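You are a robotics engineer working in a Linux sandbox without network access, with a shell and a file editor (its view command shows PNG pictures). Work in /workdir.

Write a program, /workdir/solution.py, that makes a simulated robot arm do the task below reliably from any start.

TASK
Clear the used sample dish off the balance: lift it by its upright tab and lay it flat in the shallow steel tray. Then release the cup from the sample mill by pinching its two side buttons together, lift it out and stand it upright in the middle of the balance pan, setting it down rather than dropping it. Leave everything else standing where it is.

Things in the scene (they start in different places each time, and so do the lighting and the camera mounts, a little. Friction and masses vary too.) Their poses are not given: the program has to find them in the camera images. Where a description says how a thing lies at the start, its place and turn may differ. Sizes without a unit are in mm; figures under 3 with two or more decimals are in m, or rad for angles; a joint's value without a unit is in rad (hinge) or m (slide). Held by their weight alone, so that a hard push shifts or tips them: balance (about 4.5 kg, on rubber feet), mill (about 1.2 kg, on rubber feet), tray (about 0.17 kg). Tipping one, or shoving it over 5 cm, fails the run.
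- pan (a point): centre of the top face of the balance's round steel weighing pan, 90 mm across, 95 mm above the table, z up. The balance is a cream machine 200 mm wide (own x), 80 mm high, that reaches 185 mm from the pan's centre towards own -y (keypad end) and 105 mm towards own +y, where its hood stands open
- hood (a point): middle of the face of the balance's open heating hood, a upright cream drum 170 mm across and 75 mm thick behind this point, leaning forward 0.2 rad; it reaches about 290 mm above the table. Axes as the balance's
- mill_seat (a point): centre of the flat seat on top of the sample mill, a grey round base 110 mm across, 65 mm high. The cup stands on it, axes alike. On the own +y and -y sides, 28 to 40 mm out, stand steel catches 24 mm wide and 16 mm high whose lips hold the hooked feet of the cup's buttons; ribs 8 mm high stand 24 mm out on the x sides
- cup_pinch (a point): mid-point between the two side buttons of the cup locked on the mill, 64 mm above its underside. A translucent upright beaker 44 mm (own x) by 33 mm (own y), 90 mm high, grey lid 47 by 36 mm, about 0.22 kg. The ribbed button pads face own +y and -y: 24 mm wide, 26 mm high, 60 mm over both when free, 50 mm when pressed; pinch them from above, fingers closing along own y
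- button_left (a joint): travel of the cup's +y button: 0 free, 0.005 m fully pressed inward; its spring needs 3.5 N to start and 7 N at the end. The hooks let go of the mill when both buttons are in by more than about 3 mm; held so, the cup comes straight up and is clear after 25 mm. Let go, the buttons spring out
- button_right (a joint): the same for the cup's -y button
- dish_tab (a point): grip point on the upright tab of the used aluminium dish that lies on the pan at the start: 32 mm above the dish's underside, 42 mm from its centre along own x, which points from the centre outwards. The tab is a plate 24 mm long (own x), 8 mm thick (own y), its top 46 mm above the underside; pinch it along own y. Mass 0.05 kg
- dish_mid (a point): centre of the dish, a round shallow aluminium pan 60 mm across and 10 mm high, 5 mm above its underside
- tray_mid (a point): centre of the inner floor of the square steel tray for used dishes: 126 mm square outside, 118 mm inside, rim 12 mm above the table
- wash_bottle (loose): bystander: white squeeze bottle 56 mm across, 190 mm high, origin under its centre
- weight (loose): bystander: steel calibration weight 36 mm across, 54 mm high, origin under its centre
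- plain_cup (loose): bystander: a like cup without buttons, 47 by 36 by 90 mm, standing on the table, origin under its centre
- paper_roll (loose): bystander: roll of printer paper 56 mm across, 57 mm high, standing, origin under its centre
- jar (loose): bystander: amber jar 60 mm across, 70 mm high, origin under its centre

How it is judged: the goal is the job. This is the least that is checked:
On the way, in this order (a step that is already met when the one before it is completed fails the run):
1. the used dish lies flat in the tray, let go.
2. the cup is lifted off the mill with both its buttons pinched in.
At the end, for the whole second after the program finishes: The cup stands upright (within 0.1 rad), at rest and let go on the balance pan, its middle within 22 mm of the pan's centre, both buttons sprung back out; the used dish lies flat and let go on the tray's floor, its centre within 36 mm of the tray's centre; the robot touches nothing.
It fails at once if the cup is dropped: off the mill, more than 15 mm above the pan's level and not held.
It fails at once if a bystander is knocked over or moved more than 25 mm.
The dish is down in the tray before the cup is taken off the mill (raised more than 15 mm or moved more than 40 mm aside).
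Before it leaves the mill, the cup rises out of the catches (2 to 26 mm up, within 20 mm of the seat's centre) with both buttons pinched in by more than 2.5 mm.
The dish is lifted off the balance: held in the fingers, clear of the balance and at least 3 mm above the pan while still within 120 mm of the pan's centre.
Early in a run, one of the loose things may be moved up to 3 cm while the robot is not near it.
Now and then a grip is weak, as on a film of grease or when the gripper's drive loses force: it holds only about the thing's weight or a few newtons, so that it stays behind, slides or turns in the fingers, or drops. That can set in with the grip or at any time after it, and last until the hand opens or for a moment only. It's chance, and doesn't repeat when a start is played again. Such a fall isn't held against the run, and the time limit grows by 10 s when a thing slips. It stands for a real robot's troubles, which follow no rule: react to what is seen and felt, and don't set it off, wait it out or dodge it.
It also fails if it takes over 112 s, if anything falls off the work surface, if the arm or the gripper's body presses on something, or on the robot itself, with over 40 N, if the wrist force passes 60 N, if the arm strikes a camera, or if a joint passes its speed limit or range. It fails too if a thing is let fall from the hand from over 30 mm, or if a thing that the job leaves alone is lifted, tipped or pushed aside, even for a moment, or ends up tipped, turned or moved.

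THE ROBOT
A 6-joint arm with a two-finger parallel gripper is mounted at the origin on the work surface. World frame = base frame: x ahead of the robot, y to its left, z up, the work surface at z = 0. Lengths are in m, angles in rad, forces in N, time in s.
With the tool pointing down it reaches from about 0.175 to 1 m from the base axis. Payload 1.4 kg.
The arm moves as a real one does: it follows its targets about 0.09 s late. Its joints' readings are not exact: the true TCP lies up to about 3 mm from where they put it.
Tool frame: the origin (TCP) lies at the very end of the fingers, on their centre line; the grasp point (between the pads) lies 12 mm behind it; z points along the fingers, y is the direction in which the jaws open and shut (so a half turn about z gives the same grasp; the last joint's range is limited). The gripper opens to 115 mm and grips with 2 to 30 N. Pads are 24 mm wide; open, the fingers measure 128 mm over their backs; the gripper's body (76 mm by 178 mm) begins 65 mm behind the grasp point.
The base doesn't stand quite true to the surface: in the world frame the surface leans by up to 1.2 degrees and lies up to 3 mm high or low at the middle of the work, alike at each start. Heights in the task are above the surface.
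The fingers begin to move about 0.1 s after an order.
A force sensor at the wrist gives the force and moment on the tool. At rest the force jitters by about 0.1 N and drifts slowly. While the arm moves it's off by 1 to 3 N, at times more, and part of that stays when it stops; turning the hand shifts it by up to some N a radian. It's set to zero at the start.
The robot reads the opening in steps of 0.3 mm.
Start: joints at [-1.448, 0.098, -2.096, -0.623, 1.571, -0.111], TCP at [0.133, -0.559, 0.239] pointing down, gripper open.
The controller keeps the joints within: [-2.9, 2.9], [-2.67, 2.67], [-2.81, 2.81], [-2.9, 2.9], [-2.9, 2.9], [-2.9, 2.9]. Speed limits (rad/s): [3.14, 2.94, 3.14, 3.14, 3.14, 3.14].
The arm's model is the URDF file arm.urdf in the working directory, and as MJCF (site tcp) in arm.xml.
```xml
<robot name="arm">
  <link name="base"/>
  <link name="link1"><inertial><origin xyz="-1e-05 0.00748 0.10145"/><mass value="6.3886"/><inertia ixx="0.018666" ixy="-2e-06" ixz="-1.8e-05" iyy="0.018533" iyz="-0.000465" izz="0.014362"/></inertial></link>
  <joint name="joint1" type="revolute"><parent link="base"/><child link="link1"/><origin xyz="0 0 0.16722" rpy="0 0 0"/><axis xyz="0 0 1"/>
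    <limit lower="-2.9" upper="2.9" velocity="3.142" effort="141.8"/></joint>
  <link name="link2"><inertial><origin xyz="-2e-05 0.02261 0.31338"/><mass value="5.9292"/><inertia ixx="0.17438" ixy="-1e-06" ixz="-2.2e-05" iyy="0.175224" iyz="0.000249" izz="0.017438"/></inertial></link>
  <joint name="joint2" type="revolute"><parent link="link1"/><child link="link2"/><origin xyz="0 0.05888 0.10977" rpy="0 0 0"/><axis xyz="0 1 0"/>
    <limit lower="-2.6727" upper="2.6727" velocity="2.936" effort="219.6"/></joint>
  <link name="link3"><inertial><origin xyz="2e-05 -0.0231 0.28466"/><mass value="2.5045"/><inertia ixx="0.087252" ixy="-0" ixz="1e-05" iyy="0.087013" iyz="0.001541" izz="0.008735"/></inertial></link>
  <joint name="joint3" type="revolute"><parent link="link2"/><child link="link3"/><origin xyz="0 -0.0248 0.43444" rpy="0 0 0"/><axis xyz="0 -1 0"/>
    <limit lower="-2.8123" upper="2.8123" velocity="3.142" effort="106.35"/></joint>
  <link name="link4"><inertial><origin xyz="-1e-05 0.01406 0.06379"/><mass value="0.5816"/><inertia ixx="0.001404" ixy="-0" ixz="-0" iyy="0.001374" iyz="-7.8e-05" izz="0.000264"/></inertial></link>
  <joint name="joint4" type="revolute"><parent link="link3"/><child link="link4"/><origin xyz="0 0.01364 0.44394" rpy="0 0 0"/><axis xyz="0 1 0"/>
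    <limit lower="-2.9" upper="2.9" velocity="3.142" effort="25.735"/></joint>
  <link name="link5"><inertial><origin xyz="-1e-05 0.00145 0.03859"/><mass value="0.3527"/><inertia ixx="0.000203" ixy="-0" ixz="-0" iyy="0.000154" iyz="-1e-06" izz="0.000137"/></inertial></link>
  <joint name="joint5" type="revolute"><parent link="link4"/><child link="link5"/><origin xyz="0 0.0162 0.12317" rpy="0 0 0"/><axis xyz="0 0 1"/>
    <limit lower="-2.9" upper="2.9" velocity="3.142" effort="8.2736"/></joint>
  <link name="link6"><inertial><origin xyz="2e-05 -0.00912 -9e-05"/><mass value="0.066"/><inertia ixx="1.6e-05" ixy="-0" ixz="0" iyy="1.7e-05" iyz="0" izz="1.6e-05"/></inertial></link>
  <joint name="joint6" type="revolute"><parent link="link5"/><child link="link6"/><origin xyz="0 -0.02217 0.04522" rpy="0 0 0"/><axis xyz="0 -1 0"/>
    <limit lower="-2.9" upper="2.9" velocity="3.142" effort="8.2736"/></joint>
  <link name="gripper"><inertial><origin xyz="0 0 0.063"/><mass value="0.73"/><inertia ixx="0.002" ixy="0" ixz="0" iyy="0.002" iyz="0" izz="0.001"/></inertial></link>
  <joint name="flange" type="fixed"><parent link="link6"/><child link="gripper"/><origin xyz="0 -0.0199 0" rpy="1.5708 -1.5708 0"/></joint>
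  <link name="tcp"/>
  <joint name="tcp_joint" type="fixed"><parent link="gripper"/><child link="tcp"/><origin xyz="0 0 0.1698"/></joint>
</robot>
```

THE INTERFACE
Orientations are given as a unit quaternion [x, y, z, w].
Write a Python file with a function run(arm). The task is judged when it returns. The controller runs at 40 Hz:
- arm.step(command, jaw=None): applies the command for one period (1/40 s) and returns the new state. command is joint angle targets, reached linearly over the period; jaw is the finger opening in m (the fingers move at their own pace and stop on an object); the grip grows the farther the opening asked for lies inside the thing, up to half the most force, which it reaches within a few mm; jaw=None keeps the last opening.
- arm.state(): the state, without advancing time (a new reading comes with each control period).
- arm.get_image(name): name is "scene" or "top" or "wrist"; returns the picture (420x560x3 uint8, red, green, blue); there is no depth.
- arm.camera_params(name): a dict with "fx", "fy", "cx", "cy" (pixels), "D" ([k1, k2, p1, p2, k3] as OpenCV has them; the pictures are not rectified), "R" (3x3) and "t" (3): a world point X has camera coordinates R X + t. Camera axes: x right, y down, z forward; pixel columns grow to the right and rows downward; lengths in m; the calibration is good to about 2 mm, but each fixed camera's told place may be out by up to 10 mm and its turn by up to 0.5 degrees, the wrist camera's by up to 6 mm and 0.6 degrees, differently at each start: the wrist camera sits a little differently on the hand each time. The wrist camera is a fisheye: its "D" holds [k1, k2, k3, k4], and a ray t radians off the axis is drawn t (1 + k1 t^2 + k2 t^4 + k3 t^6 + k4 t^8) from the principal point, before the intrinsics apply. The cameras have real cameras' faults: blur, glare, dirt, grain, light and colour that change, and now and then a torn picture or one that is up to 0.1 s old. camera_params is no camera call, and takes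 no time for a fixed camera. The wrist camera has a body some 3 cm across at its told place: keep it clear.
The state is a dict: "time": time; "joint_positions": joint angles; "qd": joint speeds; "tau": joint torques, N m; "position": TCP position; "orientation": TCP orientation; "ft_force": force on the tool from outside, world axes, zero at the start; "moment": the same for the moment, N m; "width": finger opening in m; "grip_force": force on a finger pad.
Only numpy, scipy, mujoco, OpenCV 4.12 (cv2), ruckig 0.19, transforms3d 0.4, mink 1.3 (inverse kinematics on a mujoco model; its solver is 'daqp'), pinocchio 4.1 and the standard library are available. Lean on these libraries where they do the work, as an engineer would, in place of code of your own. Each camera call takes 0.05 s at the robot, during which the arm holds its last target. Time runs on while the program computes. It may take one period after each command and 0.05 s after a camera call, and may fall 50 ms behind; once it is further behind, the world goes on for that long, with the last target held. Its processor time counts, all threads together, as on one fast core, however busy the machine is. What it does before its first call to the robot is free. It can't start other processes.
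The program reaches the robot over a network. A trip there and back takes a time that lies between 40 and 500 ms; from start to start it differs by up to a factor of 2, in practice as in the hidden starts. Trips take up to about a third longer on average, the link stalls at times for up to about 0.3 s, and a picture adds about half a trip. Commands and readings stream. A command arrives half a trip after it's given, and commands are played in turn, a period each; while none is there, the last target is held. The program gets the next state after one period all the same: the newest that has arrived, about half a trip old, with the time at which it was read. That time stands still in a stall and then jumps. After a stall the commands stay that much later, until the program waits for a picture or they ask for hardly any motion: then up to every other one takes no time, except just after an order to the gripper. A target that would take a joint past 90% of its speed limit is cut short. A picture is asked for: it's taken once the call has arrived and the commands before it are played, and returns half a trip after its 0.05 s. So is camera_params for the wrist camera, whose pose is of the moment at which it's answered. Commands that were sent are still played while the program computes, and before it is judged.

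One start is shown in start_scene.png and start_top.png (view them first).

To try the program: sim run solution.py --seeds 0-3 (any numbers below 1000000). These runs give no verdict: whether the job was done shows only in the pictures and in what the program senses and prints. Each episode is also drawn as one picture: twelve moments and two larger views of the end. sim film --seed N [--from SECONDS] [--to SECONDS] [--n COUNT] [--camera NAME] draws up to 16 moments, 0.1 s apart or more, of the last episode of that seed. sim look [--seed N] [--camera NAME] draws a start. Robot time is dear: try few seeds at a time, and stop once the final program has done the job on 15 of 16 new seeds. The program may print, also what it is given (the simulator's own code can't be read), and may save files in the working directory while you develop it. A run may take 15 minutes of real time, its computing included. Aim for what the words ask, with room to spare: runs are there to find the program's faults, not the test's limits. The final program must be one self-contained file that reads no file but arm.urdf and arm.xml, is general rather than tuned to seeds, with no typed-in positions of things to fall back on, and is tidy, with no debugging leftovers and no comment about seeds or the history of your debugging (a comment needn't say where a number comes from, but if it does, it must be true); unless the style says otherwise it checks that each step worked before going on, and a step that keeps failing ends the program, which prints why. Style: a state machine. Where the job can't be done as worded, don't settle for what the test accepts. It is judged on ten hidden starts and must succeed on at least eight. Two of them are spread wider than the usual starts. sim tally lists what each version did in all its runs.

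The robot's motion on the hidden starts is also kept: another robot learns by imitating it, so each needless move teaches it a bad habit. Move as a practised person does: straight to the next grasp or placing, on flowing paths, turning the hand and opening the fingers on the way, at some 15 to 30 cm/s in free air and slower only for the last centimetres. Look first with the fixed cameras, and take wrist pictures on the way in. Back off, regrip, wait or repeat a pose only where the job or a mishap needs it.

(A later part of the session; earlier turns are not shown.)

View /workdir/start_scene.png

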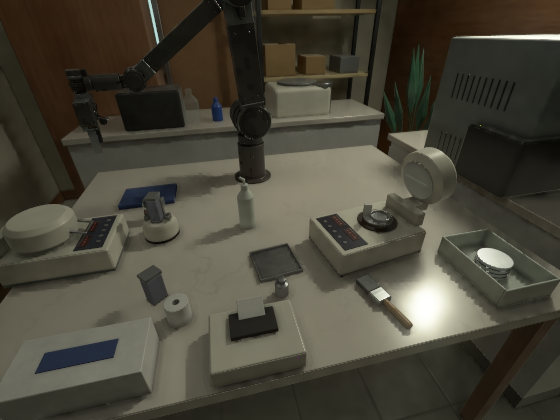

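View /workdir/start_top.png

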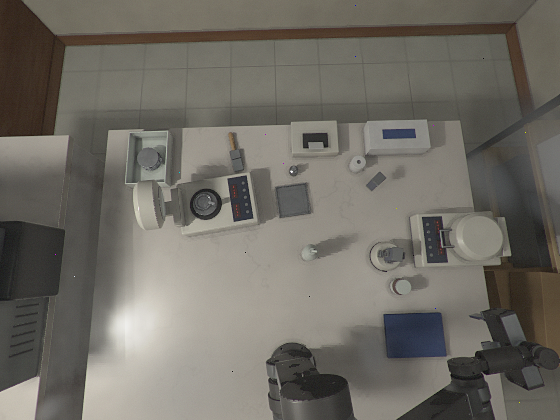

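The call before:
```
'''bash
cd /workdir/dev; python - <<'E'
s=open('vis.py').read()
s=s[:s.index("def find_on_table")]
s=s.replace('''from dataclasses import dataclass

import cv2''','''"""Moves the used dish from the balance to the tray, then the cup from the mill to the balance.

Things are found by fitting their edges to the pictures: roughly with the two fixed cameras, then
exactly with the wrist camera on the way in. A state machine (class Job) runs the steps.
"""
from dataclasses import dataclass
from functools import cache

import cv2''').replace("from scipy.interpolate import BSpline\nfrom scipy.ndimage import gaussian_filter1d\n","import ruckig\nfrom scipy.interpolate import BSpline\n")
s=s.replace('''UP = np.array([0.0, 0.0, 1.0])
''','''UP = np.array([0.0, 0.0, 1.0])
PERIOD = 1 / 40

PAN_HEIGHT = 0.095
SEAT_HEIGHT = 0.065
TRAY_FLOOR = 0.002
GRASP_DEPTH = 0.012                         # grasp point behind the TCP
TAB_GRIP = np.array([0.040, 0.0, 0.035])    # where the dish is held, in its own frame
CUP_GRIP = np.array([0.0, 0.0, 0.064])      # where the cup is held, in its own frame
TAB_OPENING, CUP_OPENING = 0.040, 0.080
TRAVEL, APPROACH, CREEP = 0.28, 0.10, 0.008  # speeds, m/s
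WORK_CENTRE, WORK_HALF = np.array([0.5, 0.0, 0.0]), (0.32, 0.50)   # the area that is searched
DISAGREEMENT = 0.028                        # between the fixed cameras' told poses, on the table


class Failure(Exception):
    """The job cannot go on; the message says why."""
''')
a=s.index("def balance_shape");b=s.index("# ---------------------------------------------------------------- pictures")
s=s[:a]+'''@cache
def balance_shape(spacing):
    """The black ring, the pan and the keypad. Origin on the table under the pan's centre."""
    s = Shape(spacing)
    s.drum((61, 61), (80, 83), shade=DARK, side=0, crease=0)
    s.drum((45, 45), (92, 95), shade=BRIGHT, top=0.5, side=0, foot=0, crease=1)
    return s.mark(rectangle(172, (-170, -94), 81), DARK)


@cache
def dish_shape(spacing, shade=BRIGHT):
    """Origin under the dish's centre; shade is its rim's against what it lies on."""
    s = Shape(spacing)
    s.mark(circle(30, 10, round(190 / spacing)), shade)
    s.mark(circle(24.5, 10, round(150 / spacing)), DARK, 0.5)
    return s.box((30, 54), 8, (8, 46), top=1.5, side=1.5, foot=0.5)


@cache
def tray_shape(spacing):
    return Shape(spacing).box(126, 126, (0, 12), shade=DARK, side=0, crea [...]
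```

View /workdir/dev/a.png

```text
balance [642. 119.] -0.20 0.85 | tray [ 387. -288.] 1.39 0.55 | mill [ 552. -243.] 0.58 0.53 | bottle [401. -70.] -0.00 0.56 | plain cup [ 659. -354.] 2.20 0.75 | mill0 [ 552. -243.] 0.70 0.00 | dish0 [642. 119.] 1.90 0.00 | reach_dish 1.23
balance [616. 190.] 0.18 0.85 | tray [ 439. -349.] 0.01 0.65 | mill [707. -76.] -0.04 0.48 | bottle [422. -79.] -0.00 0.35 | plain cup [ 631. -303.] 0.89 0.60 | mill0 [707. -76.] 2.90 0.00 | dish0 [616. 190.] -1.98 0.00 | reach_dish 1.31
balance [575. 219.] -0.16 0.88 | tray [ 550. -308.] 1.42 0.73 | mill [633. -77.] 1.92 0.54 | bottle [ 444. -106.] -0.00 0.43 | plain cup [ 648. -405.] 2.60 0.62 | mill0 [633. -77.] 2.00 0.00 | dish0 [575. 219.] 2.70 0.00 | reach_dish 1.25
balance [483. 214.] 0.03 0.88 | tray [ 480. -360.] 0.01 0.70 | mill [ 582. -155.] 2.37 0.59 | bottle [467. -87.] -0.00 0.58 | plain cup [ 614. -366.] 0.45 0.61 | mill0 [ 582. -155.] 2.30 0.00 | dish0 [483. 214.] 2.00 0.00 | reach_dish 1.55
balance [544. 297.] -0.17 0.87 | tray [ 566. -324.] -0.00 0.81 | mill [ 576. -179.] 2.41 0.57 | bottle [393. -66.] -0.00 0.61 | plain cup [ 725. -260.] 1.14 0.58 | mill0 [ 576. -179.] 2.30 0.00 | dish0 [544. 297.] -2.78 0.00 | reach_dish 1.58
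balance [560. 183.] -0.09 0.89 | tray [ 642. -106.] 1.47 0.71 | mill [ 538. -256.] 2.02 0.64 | bottle [443. -58.] -0.00 0.52 | plain cup [ 635. -381.] -0.01 0.70 | mill0 [ 538. -256.] 2.00 0.00 | dish0 [560. 183.] -3.08 0.00 | reach_dish 1.6
balance [582. 129.] -0.04 0.88 | tray [ 630. -237.] 0.15 0.71 | mill [ 474. -221.] 2.50 0.51 | bottle [ 441. -103.] -0.00 0.50 | plain cup [ 615. -369.] 2.14 0.75 | mill0 [ 474. -221.] 2.80 0.00 | dish0 [582. 129.] -2.78 0.00 | reach_dish 1.31
balance [515. 283.] -0.11 0.89 | tray [ 412. -319.] -0.07 0.76 | mill [ 655. -126.] 0.69 0.63 | bottle [ 448. -115.] -0.00 0.56 | plain cup [ 592. -316.] 1.96 0.62 | mill0 [ 655. -126.] 0.80 0.00 | dish0 [515. 283.] 2.40 0.00 | reach_dish 1.13
balance [524. 258.] 0.11 0.83 | tray [ 653. -219.] -0.09 0.72 | mill [ 390. -282.] -0.04 0.43 | bottle [ 431. -115.] -0.00 0.40 | plain cup [ 615. -381.] 1.59 0.69 | mill0 [ 390. -282.] 2.90 0.00 | dish0 [524. 258.] -1.88 0.00 | reach_dish 1.27
balance [601. 173.] 0.11 0.88 | tray [ 478. -227.] 1.39 0.77 | mill [ 391. -360.] 1.14 0.45 | bottle [414. -78.] -0.00 0.47 | plain cup [ 613. -364.] 0.58 0.72 | mill0 [ 391. -360.] 1.00 0.00 | dish0 [601. 173.] 2.80 0.00 | reach_dish 1.09
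balance [493. 162.] -0.14 0.86 | tray [ 574. -244.] -0.06 0.80 | mill [693. -35.] 0.67 0.56 | bottle [428. -98.] -0.00 0.65 | plain cup [ 556. -370.] 1.64 0.75 | mill0 [693. -35.] 0.80 0.00 | dish0 [493. 162.] 2.40 0.00 | reach_dish 1.09
balance [523. 186.] -0.19 0.85 | tray [ 525. -200.] 0.01 0.78 | mill [ 325. -359.] 2.46 0.48 | bottle [392. -87.] -0.00 0.60 | plain cup [ 638. -381.] 1.51 0.68 | mill0 [ 325. -359.] 2.30 0.00 | dish0 [523. 186.] -2.08 0.00 | reach_dish 1.1
balance [463. 367.] -0.13 0.83 | tray [ 451. -321.] 0.02 0.73 | mill [640. -61.] 1.94 0.53 | bottle [ 483. -100.] -0.00 0.56 | plain cup [ 629. -353.] 0.89 0.69 | mill0 [640. -61.] 2.20 0.00 | dish0 [463. 367.] -2.78 0.00 | reach_dish 1.1
balance [523. 266.] -0.09 0.89 | tray [ 350. -254.] 0.12 0.72 | mill [ 527. -147.] 1.87 0.56 | bottle [ 429. -108.] -0.00 0.44 | plain cup [ 674. -345.] 0.09 0.76 | mill0 [ 527. -147.] 2.00 0.00 | dish0 [523. 266.] 2.50 0.00 | reach_dish 1.1
balance [460. 170.] 0.15 0.88 | tray [685. -71.] 1.42 0.65 | mill [ 573. -334.] 0.57 0.48 | bottle [ 434. -121.] -0.00 0.53 | plain cup [ 692. -283.] 1.60 0.56 | mill0 [ 573. -334.] 0.60 0.00 | dish0 [460. 170.] -3.08 0.00 | reach_dish 1.2
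balance [490. 196.] -0.18 0.86 | tray [ 550. -151.] 0.15 0.75 | mill [ 359. -271.] -0.05 0.45 | bottle [417. -60.] -0.00 0.59 | plain cup [ 642. -369.] 1.01 0.70 | mill0 [ 359. -271.] 2.70 0.00 | dish0 [490. 196.] 2.80 0.00 | reach_dish 1.23
balance [518. 187.] -0.07 0.84 | tray [ 460. -299.] 0.08 0.71 | mill [ 630. -241.] 0.75 0.51 | bottle [ 408. -107.] -0.00 0.47 | plain cup [ 645. -363.] 1.67 0.74 | mill0 [ 630. -241.] 0.80 0.00 | dish0 [518. 187.] -1.88 0.00 | reach_dish 1.0
balance [582. 276.] -0.05 0.90 | tray [ 634. -278.] 0.04 0.82 | mill [ 336. -360.] 0.00 0.42 | bottle [422. -93.] -0.00 0.50 | plain cup [ 707. -438.] -0.13 0.68 | mill0 [ 336. -360.] 0.20 0.00 | dish0 [582. 276.] 2.30 0.00 | reach_dish 1.3
balance [454. 311.] -0.16 0.81 | tray [ 676. -125.] 0.08 0.66 | mill [ 459. -325.] 0.10 0.46 | bottle [415. -57.] -0.00 0.58 | plain cup [ 623. -319.] 2.41 0.65 | mill0 [ 459. -325.] 0.20 0.00 | dish0 [454. 311.] 2.10 0.00 | reach_dish 1.3
balance [586. 251.] -0.17 0.88 | tray [ 643. -222.] -0.01 0.81 | mill [ 444. -360.] 0.05 0.57 | bottle [419. -37.] -0.00 0.47 | plain cup [ 616. -366.] 0.66 0.63 | mill0 [ 444. -360.] 0.10 0.00 | dish0 [586. 251.] 1.90 0.00 | reach_dish 1.59
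balance [477. 118.] 0.01 0.88 | tray [ 599. -194.] 1.48 0.67 | mill [ 366. -340.] 1.23 0.48 | bottle [ 386. -134.] -0.00 0.52 | plain cup [ 668. -376.] 2.21 0.77 | mill0 [ 366. -340.] 1.10 0.00 | dish0 [477. 118.] 3.10 0.00 | reach_dish 1.77
balance [466. 269.] -0.17 0.91 | tray [ 553. -178.] 0.04 0.84 | mill [ 386. -298.] 1.93 0.45 | bottle [ 403. -101.] -0.00 0.56 | plain cup [ 581. -314.] 1.12 0.63 | mill0 [ 386. -298.] 2.20 0.00 | dish0 [466. 269.] 2.90 0.00 | reach_dish 1.32
balance [525. 307.] 0.05 0.91 | tray [ 585. -153.] 1.42 0.62 | mill [ 427. -245.] 0.66 0.53 | bottle [ 444. -115.] -0.00 0.38 | plain cup [ 666. -355.] 2.67 0.74 | mill0 [ 427. -245.] 0.80 0.00 | dish0 [525. 307.] -3.08 0.00 | reach_dish 1.23
balance [549. 201.] -0.16 0.88 | tray [ 583. -324.] -0.08 0.86 | mill [ 549. -131.] 2.45 0.59 | bottle [ 640. -211.] -0.00 0.33 | plain cup [ 809. -230.] 0.02 0.40 | mill0 [ 549. -131.] 2.50 0.00 | dish0 [549. 201.] 1.90 0.00 | reach_dish 1.07
[ 0.5358  0.2389  0.13   -1.2416  0.18  ] 0.004540920257568359
0.016633272171020508
```

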